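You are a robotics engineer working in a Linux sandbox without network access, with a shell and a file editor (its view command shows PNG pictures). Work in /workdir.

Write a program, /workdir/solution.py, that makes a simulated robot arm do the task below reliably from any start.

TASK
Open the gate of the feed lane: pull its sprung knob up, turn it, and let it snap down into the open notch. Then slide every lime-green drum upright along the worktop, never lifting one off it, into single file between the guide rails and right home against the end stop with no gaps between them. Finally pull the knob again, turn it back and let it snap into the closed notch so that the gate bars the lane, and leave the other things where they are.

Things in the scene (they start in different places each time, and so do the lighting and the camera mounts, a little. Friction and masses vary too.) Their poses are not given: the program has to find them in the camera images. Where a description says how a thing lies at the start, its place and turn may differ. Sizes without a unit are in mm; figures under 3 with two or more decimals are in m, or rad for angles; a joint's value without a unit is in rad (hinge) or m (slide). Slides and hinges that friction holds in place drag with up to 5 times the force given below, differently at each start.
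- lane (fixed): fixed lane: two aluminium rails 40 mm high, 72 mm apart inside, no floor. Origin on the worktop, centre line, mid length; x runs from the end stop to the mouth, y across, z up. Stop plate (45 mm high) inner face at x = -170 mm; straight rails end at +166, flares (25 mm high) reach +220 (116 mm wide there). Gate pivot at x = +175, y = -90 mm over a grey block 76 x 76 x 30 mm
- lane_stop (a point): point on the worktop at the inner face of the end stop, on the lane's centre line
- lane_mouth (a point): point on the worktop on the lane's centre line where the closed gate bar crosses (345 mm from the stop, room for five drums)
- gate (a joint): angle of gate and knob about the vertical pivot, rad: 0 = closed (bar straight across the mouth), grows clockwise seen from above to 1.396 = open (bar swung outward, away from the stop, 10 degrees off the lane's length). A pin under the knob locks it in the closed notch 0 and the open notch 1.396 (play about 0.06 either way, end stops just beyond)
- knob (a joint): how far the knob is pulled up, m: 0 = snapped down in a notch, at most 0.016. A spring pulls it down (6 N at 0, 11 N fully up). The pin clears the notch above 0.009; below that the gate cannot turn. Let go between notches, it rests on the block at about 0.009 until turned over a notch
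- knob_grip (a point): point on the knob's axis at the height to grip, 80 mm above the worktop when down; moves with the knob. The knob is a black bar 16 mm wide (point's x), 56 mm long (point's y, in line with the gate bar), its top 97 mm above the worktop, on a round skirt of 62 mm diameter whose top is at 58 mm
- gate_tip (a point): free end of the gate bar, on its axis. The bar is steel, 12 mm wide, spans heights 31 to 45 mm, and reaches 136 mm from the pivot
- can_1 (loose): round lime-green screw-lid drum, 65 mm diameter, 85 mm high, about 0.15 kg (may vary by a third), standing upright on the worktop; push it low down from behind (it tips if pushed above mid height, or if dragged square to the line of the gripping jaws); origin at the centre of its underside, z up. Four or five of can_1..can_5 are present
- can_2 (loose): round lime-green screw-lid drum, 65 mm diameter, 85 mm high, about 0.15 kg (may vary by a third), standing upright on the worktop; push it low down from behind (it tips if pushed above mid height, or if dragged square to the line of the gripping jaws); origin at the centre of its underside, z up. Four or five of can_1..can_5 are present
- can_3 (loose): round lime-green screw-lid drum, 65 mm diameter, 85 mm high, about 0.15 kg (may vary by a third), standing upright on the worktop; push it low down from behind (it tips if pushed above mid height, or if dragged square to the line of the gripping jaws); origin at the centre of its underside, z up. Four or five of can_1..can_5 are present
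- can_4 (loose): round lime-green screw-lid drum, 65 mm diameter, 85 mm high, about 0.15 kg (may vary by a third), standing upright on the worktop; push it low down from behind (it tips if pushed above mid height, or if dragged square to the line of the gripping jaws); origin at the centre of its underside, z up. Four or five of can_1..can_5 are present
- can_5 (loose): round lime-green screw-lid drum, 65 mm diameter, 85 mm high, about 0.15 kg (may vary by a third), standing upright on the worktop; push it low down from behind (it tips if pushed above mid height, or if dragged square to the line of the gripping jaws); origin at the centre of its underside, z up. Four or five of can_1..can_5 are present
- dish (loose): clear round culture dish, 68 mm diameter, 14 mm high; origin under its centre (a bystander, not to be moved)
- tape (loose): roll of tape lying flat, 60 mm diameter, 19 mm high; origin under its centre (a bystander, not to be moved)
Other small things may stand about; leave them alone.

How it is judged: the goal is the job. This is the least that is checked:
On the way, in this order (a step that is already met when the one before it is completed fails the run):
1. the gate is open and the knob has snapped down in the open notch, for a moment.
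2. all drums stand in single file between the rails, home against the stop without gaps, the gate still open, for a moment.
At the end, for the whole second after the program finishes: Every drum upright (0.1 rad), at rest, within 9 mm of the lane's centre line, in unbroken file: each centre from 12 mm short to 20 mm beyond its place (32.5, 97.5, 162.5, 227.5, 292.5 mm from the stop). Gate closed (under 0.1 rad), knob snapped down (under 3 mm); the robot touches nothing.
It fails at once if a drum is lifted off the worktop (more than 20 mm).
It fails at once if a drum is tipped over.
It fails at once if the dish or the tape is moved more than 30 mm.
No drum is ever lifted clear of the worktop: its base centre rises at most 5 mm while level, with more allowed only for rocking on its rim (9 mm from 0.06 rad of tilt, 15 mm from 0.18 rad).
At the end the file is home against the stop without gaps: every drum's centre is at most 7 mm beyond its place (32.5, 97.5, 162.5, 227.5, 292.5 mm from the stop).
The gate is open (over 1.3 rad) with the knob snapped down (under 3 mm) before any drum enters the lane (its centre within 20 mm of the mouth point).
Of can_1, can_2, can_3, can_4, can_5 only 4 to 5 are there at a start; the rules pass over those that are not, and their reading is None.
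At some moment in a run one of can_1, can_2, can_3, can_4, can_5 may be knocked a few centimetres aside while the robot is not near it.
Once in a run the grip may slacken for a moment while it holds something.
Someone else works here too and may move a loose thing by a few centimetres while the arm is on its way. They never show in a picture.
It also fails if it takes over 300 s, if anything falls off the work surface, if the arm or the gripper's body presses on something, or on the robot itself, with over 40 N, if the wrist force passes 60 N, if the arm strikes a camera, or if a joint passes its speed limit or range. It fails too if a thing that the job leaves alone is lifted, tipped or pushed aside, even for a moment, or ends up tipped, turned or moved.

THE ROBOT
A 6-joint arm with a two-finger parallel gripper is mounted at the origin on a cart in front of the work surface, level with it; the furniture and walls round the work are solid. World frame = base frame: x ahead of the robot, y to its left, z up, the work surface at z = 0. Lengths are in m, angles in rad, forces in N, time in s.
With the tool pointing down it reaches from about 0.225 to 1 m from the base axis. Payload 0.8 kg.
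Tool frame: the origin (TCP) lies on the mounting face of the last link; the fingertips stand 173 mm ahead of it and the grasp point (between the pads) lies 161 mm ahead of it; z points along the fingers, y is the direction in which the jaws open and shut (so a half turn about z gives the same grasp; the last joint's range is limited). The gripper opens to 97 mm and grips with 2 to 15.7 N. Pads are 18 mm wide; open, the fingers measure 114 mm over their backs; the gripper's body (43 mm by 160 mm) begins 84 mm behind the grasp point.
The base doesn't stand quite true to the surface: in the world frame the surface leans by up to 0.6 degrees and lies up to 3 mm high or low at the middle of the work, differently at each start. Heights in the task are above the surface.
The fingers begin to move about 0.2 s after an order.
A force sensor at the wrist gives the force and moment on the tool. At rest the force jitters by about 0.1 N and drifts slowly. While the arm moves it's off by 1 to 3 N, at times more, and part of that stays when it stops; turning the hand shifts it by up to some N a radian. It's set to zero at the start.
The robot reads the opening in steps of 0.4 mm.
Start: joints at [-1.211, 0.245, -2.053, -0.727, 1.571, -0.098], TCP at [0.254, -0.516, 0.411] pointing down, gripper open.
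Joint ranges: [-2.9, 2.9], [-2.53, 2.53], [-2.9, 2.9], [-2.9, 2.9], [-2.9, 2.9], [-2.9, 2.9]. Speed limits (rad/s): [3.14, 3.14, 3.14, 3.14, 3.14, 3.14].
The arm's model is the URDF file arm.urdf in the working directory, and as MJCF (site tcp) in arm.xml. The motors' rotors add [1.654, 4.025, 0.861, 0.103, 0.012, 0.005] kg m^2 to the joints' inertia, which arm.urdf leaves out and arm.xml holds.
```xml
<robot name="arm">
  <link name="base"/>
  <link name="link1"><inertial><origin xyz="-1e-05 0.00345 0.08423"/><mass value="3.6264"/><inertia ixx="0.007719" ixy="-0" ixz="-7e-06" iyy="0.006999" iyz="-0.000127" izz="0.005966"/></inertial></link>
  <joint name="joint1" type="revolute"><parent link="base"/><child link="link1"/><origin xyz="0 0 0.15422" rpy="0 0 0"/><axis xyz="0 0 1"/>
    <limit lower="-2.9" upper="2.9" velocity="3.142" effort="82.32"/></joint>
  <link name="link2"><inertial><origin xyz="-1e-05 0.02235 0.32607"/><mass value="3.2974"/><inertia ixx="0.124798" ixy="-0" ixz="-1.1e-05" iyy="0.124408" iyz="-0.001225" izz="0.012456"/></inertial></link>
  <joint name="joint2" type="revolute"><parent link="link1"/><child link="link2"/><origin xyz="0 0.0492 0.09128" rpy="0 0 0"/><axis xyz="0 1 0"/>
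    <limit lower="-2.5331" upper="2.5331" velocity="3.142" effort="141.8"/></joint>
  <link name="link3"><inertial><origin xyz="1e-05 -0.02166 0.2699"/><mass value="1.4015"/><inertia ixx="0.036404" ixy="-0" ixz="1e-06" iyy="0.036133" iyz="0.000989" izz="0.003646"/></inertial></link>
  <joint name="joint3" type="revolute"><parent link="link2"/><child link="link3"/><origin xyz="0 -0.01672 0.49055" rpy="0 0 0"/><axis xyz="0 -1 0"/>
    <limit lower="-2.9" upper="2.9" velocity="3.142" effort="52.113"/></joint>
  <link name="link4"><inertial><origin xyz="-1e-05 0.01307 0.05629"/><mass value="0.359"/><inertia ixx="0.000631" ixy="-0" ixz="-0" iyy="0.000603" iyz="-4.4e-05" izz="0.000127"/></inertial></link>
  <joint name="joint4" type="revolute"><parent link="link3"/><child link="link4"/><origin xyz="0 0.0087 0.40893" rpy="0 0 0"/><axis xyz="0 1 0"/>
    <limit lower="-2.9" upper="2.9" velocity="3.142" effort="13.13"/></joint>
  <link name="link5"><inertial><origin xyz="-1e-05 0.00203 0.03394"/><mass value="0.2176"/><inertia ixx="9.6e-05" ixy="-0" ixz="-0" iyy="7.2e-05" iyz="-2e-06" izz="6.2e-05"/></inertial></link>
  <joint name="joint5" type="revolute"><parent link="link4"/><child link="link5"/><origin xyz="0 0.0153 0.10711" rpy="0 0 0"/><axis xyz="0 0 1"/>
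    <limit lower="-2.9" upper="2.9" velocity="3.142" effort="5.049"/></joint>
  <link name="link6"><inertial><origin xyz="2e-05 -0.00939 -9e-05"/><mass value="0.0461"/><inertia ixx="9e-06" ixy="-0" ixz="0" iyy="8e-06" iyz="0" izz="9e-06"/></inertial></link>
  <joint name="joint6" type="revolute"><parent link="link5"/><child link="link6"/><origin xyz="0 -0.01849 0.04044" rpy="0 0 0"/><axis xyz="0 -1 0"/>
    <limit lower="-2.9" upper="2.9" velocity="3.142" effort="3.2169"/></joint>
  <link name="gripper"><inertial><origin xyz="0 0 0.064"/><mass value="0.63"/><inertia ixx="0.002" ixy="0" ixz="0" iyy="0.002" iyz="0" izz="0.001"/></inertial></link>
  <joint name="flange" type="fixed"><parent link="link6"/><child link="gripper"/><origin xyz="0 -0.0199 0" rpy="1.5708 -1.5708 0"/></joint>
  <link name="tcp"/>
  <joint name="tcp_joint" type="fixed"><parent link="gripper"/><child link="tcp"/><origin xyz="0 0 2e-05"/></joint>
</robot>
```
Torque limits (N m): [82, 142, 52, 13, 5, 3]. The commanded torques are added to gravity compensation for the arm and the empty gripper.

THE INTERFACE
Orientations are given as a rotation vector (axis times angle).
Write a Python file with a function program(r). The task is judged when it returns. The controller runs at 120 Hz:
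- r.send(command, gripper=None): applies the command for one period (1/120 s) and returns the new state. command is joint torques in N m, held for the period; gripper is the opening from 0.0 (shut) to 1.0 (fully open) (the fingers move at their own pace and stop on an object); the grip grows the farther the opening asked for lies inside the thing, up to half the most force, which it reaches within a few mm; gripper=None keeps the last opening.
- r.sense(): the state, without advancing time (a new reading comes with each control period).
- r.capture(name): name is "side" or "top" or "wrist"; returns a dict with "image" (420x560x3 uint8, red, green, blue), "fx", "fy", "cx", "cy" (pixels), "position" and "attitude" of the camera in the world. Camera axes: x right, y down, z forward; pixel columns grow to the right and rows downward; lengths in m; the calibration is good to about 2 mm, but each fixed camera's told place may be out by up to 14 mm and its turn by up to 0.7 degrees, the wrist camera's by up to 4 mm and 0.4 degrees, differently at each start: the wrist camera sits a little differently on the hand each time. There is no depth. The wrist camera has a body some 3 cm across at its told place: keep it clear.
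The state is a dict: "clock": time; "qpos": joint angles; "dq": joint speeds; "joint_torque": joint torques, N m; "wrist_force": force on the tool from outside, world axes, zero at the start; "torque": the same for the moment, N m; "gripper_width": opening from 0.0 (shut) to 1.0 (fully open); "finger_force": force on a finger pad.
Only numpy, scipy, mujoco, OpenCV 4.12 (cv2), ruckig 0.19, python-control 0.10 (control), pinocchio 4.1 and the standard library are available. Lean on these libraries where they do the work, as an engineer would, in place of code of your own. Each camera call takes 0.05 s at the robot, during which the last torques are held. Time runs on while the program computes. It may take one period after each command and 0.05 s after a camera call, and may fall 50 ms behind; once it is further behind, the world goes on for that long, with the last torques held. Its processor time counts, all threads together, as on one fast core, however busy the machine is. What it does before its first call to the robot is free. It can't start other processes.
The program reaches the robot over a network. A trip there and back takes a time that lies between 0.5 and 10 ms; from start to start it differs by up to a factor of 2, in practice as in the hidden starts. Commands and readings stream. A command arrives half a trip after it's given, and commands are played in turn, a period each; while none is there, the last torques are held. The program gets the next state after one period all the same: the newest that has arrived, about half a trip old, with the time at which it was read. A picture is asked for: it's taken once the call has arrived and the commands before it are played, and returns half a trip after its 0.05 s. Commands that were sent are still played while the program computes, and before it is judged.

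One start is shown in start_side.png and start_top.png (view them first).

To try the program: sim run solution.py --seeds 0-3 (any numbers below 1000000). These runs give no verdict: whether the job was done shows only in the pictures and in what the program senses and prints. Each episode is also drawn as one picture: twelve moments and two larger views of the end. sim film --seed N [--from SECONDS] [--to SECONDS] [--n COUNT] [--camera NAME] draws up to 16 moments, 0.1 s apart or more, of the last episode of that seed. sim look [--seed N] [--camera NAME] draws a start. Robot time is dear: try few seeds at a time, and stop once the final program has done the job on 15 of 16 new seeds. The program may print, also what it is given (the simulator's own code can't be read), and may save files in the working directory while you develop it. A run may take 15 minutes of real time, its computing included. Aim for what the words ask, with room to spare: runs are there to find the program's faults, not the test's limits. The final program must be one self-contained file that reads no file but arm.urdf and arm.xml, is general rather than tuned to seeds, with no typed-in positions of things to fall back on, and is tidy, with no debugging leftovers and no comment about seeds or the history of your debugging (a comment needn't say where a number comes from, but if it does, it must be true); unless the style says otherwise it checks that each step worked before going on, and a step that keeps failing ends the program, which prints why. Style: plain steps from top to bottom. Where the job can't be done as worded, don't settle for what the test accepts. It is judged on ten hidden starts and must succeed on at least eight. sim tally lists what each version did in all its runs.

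View /workdir/start_side.png

View /workdir/start_top.png

```bash
cd /workdir; ls -la; cat arm.xml; sim --help; nproc; python -V
```

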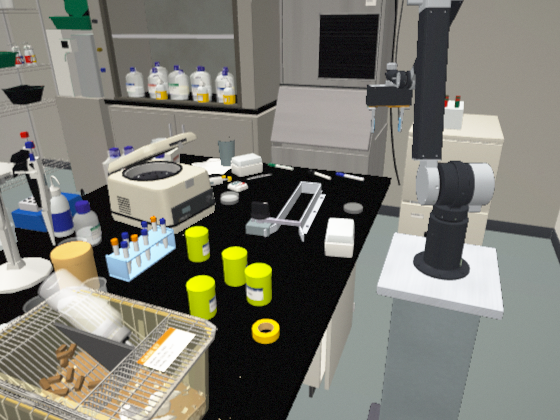

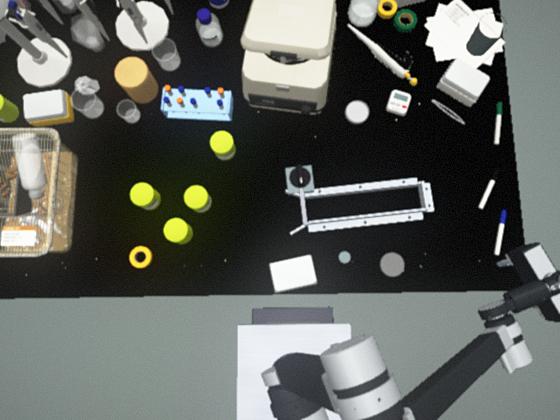

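```text
total 820
drwxr-xr-x  3 agent agent   4096 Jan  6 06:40 .
drwxr-xr-x 23 root  root    4096 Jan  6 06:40 ..
-rw-r--r--  1 agent agent   3023 Jan  1  1970 arm.urdf
-rw-r--r--  1 agent agent   2064 Jan  1  1970 arm.xml
drwxr-xr-x  2 agent agent   4096 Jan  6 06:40 pics
-rw-r--r--  1 agent agent 382013 Jan  1  1970 start_side.png
-rw-r--r--  1 agent agent 430678 Jan  1  1970 start_top.png
<mujoco model="arm">
  <compiler angle="radian" eulerseq="XYZ"/>
  <worldbody>
    <body name="link1" pos="0 0 0.15422" euler="0 0 0">
      <joint name="joint1" axis="0 0 1" range="-2.9 2.9" armature="1.65"/>
      <inertial pos="-1e-05 0.00345 0.08423" mass="3.6264" fullinertia="0.007719 0.006999 0.005966 -0 -7e-06 -0.000127"/>
      <body name="link2" pos="0 0.0492 0.09128" euler="0 0 0">
        <joint name="joint2" axis="0 1 0" range="-2.5331 2.5331" armature="4.02"/>
        <inertial pos="-1e-05 0.02235 0.32607" mass="3.2974" fullinertia="0.124798 0.124408 0.012456 -0 -1.1e-05 -0.001225"/>
        <body name="link3" pos="0 -0.01672 0.49055" euler="0 0 0">
          <joint name="joint3" axis="0 -1 0" range="-2.9 2.9" armature="0.861"/>
          <inertial pos="1e-05 -0.02166 0.2699" mass="1.4015" fullinertia="0.036404 0.036133 0.003646 -0 1e-06 0.000989"/>
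          <body name="link4" pos="0 0.0087 0.40893" euler="0 0 0">
            <joint name="joint4" axis="0 1 0" range="-2.9 2.9" armature="0.103"/>
            <inertial pos="-1e-05 0.01307 0.05629" mass="0.359" fullinertia="0.000631 0.000603 0.000127 -0 -0 -4.4e-05"/>
            <body name="link5" pos="0 0.0153 0.10711" euler="0 0 0">
              <joint name="joint5" axis="0 0 1" range="-2.9 2.9" armature="0.012"/>
              <inertial pos="-1e-05 0.00203 0.03394" mass="0.2176" fullinertia="9.6e-05 7.2e-05 6.2e-05 -0 -0 -2e-06"/>
              <body name="link6" pos="0 -0.01849 0.04044" euler="0 0 0">
                <joint name="joint6" axis="0 -1 0" range="-2.9 2.9" armature="0.00462"/>
                <inertial pos="2e-05 -0.00939 -9e-05" mass="0.0461" fullinertia="9e-06 8e-06 9e-06 -0 0 0"/>
                <body name="gripper" pos="0 -0.0199 0" euler="1.5708 -1.5708 0">
                  <inertial pos="0 0 0.064" mass="0.63" diaginertia="0.002 0.002 0.001"/>
                  <site name="tcp" pos="0 0 2e-05"/>
                </body>
              </body>
            </body>
          </body>
        </body>
      </body>
    </body>
  </worldbody>
</mujoco>usage: sim [-h] {run,look,film,tally} ...

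positional arguments:
  {run,look,film,tally}

options:
  -h, --help            show this help message and exit
4
Python 3.13.15
```

```bash
cd /workdir; for c in run look film tally; do sim $c --help; done; cat arm.urdf | head -5; ls pics; for s in 1 2 3 4 5 6; do sim look --seed $s --camera top; done; ls pics
```

```text
usage: sim run [-h] [--seeds SEEDS] [--film] program

positional arguments:
  program

options:
  -h, --help     show this help message and exit
  --seeds SEEDS
  --film
usage: sim look [-h] [--seed SEED] [--camera CAMERA]

options:
  -h, --help       show this help message and exit
  --seed SEED
  --camera CAMERA
usage: sim film [-h] [--seed SEED] [--from START] [--to STOP] [--n N]
                [--camera CAMERA]

options:
  -h, --help       show this help message and exit
  --seed SEED
  --from START
  --to STOP
  --n N
  --camera CAMERA
usage: sim tally [-h] [program]

positional arguments:
  program

options:
  -h, --help  show this help message and exit
<robot name="arm">
  <link name="base"/>
  <link name="link1"><inertial><origin xyz="-1e-05 0.00345 0.08423"/><mass value="3.6264"/><inertia ixx="0.007719" ixy="-0" ixz="-7e-06" iyy="0.006999" iyz="-0.000127" izz="0.005966"/></inertial></link>
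  <joint name="joint1" type="revolute"><parent link="base"/><child link="link1"/><origin xyz="0 0 0.15422" rpy="0 0 0"/><axis xyz="0 0 1"/>
    <limit lower="-2.9" upper="2.9" velocity="3.142" effort="82.32"/></joint>
picture: /workdir/pics/look_1.png
picture: /workdir/pics/look_2.png
picture: /workdir/pics/look_3.png
picture: /workdir/pics/look_4.png
picture: /workdir/pics/look_5.png
picture: /workdir/pics/look_6.png
look_1.png
look_2.png
look_3.png
look_4.png
look_5.png
look_6.png
```

```bash
cd /workdir; for s in 7 8 9 10 11 12; do sim look --seed $s --camera top; done; python -c "
import cv2,numpy as np
ims=[cv2.imread(f'pics/look_{s}.png') for s in range(1,13)]
print(ims[0].shape)
for k in range(2):
  cv2.imwrite(f'pics/m{k}.png',np.vstack([np.hstack(ims[6*k:6*k+3]),np.hstack(ims[6*k+3:6*k+6])]))
"
```

View /workdir/pics/m0.png

View /workdir/pics/m1.png

```text
picture: /workdir/pics/look_7.png
picture: /workdir/pics/look_8.png
picture: /workdir/pics/look_9.png
picture: /workdir/pics/look_10.png
picture: /workdir/pics/look_11.png
picture: /workdir/pics/look_12.png
(420, 560, 3)
```

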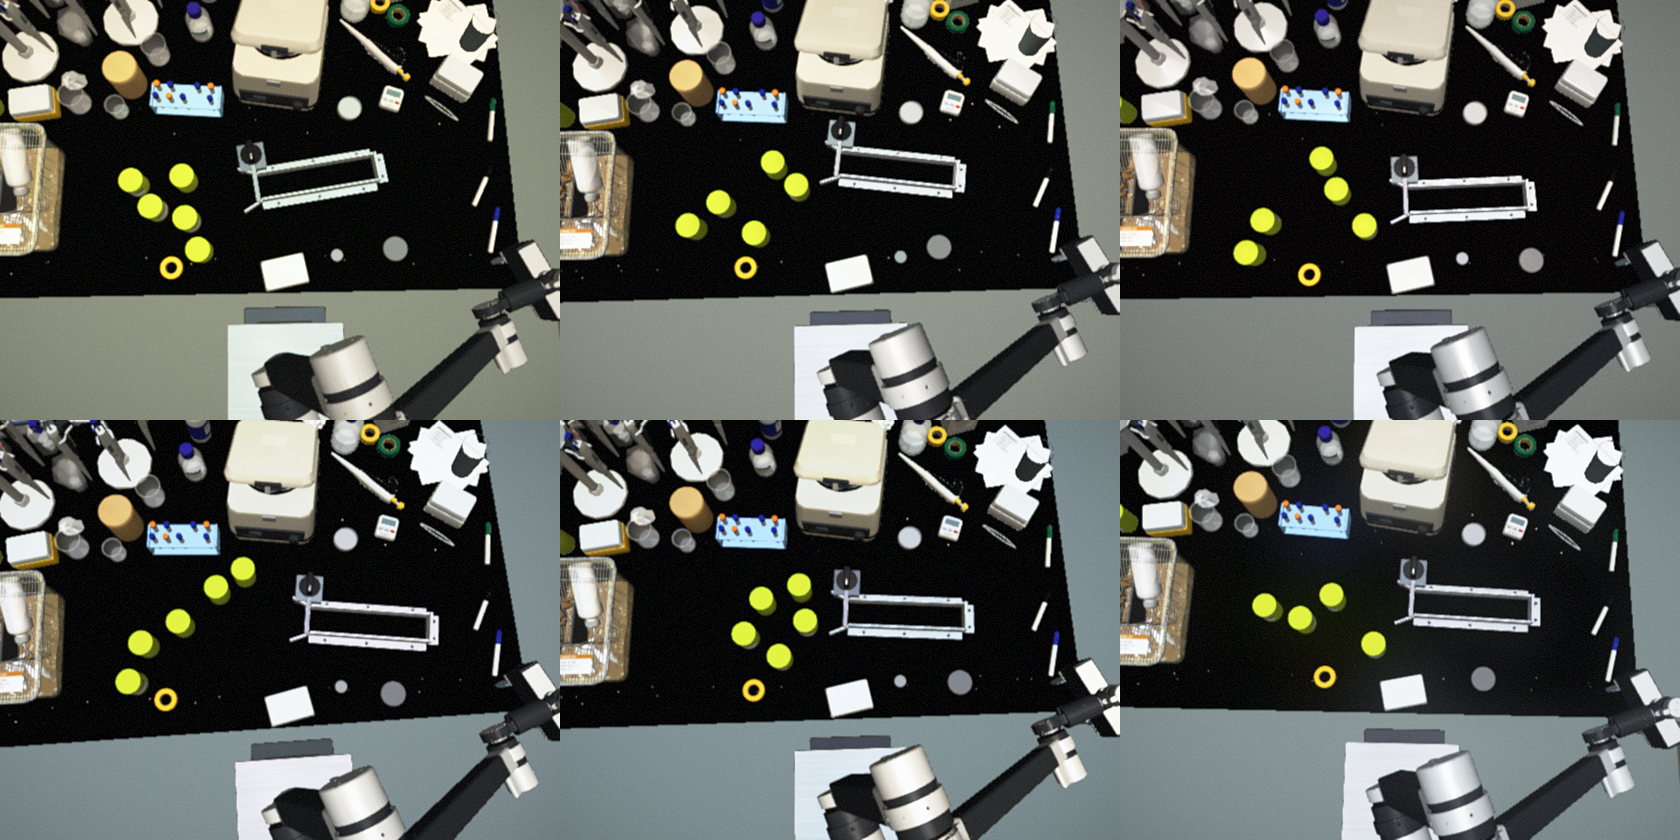

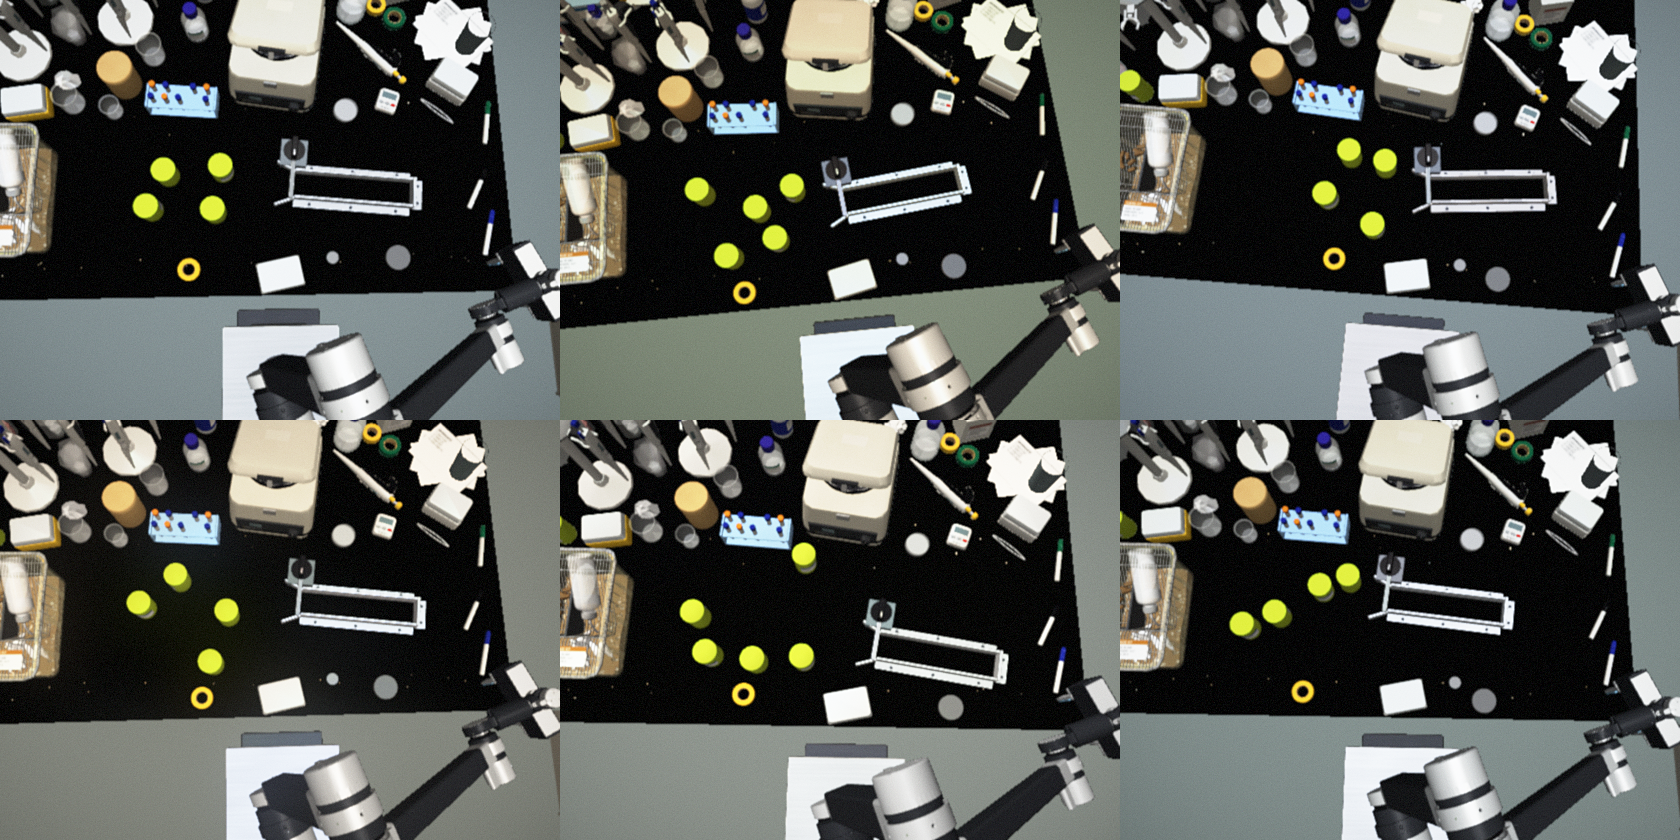

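```bash
mkdir -p /workdir/dev && cd /workdir && cat > dev/probe1.py <<'EOF'
import numpy as np, mujoco, pickle, cv2, time
from scipy.spatial.transform import Rotation as Rot
m=mujoco.MjModel.from_xml_path('arm.xml'); d=mujoco.MjData(m)
def fk(q):
    d.qpos[:]=q; mujoco.mj_kinematics(m,d); mujoco.mj_comPos(m,d)
    J=np.zeros((6,6)); mujoco.mj_jacSite(m,d,J[:3],J[3:],0)
    return d.site_xpos[0].copy(), d.site_xmat[0].reshape(3,3).copy(), J
def mass(q):
    d.qpos[:]=q; mujoco.mj_forward(m,d); M=np.zeros((6,6))
    for i in range(6):
        e=np.zeros(6); e[i]=1; mujoco.mj_mulM(m,d,M[i],e)
    return M
def ik(p,R,q):
    q=q.copy()
    for i in range(60):
        a,B,J=fk(q); e=np.r_[p-a,Rot.from_matrix(R@B.T).as_rotvec()]
        s=np.linalg.solve(J,e); q+=s*min(1,0.3/max(1e-9,abs(s).max()))
    return q
def down(y):
    c,s=np.cos(y),np.sin(y); return np.array([[c,s,0],[s,-c,0],[0,0,-1.]])
def program(r):
    s=r.sense(); log=[]; pics=[]
    print(s); q0=np.array(s['qpos']); p,R,_=fk(q0); print(p,R)
    I=np.zeros(6)
    def step(qd,vd,ad,g=None):
        nonlocal s,I
        q=np.array(s['qpos']); v=np.array(s['dq']); M=mass(q)
        I+=(qd-q)/120*np.array([2000,4000,2000,300,60,15])
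        tau=M@(ad+400*(qd-q)+36*(vd-v))+I
        s=r.send(tau,g); log.append(dict(s,qd=qd,vd=vd,tau=tau))
    def move(qa,qb,T,g=None):
        n=int(T*120)
        for i in range(1,n+1):
            t=i/n; step(qa+(qb-qa)*(10*t**3-15*t**4+6*t**5),(qb-qa)*(30*t**2-60*t**3+30*t**4)/T,(qb-qa)*(60*t-180*t*t+120*t**3)/T/T,g)
        for i in range(60): step(qb,0*qb,0*qb,g)
    def snap(names):
        for n in names:
            c=r.capture(n); c['name']=n; c['q']=r.sense()['qpos']; pics.append(c)
    snap(['top','side','wrist'])
    for c in pics: print({k:v for k,v in c.items() if k!='image'})
    c=pics[2]; print('cam in tool',R.T@(c['position']-p), R.T@Rot.from_rotvec(c['attitude']).as_matrix())
    q=q0; y0=np.arctan2(R[1,0],R[0,0]); print('yaw',y0)
    for (x,y,z,yaw,g) in [(0.45,-0.15,0.45,0,1),(0.45,0.0,0.45,0,1),(0.45,0.25,0.45,0,1),(0.5,0.0,0.36,0,0),(0.5,0.1,0.36,np.pi/2,0)]:
        qb=ik(np.array([x,y,z]),down(y0+yaw),q); print(qb)
        move(q,qb,2.0,g); q=qb; snap(['wrist','side','top'])
    for i in range(120):
        s=r.send(np.zeros(6)); log.append(dict(s,qd=q,vd=0*q,tau=0*q))
    pickle.dump((log,pics),open('dev/p1.pkl','wb'))
EOF
sim run dev/probe1.py --seeds 9
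```

```text
seed 9: ran (15.92 s, 0.19 s of it while the program computed)
  peaks (forces smoothed over 0.04 s; joint_speed as a share of its limit): {'wrist_N': 0.52, 'joint_speed': 0.43}
  printed:
    {'clock': 0.0, 'qpos': array([-1.21140229,  0.24579522, -2.05322061, -0.72617282,  1.57078965,
           -0.09839797]), 'dq': array([-8.84081449e-04, -3.67952241e-04, -3.82859340e-04, -8.50446899e-05,
            2.08789221e-04, -6.30829608e-04]), 'joint_torque': array([ 1.09140404e-01, -1.36921148e+01,  7.98064114e+00, -1.50768246e+00,
           -1.26800023e-02,  2.09184958e-02]), 'wrist_force': array([0., 0., 0.]), 'torque': array([ 0.00110898, -0.00274808, -0.00260025]), 'finger_force': 0.0, 'gripper_width': 1.0015948632974316}
    [ 0.25406342 -0.51563253  0.41043418] [[ 4.41964522e-01 -8.97032240e-01 -7.22784231e-04]
     [-8.97030217e-01 -4.41965069e-01  1.91518912e-03]
     [-2.03743176e-03 -1.98086347e-04 -9.99997905e-01]]
    {'fx': 478.5300955314624, 'fy': 478.5300955314624, 'cx': 286.3898468162899, 'cy': 202.88225367927572, 'position': array([0.22437819, 0.01025997, 1.38717649]), 'attitude': array([-2.18871677,  2.03053107, -0.22185548]), 'name': 'top', 'q': array([-1.21140273,  0.24580026, -2.05322866, -0.72617595,  1.57079261,
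           -0.09840221])}
    {'fx': 427.2078648667842, 'fy': 427.2078648667842, 'cx': 280.2624233619053, 'cy': 207.09472777046912, 'position': array([0.0341052 , 1.08844243, 0.62876955]), 'attitude': array([-0.55598827,  2.44317731, -1.53178763]), 'name': 'side', 'q': array([-1.21140299,  0.24580427, -2.05322578, -0.72616679,  1.57079514,
           -0.09840086])}
    {'fx': 296.07431071515305, 'fy': 296.07431071515305, 'cx': 273.6675641577121, 'cy': 207.3215397249011, 'position': array([ 0.28780987, -0.59135917,  0.38926638]), 'attitude': array([ 0.68952755, -2.95859807, -0.45551556]), 'name': 'wrist', 'q': array([-1.21140678,  0.24579564, -2.05323325, -0.7261769 ,  1.57079557,
           -0.0984036 ])}
    cam in tool [0.08288694 0.00320107 0.02099834] [[ 2.50420995e-04 -9.54255420e-01 -2.98992528e-01]
     [ 9.99999626e-01 -8.64770351e-06  8.65148775e-04]
     [-8.28158506e-04 -2.98992632e-01  9.54255060e-01]]
    yaw -1.1130077861017371
    [-0.44110378 -0.00408966 -2.22536737 -0.6504791   1.57079345  0.67190033]
    [-0.12584283 -0.05526679 -2.27425718 -0.648191    1.5707943   0.98716129]
    [ 0.39716075  0.07674384 -2.14011638 -0.64606022  1.5707961   1.51016486]
    [-0.11320146  0.2120401  -2.28405291 -0.92529359  1.57079434  0.99980265]
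    [ 0.08640166  0.2281161  -2.26101381 -0.91833492  1.5707929  -0.37139055]
seed 9 drawn, picture: /workdir/pics/film_1_9.png
1 run
```

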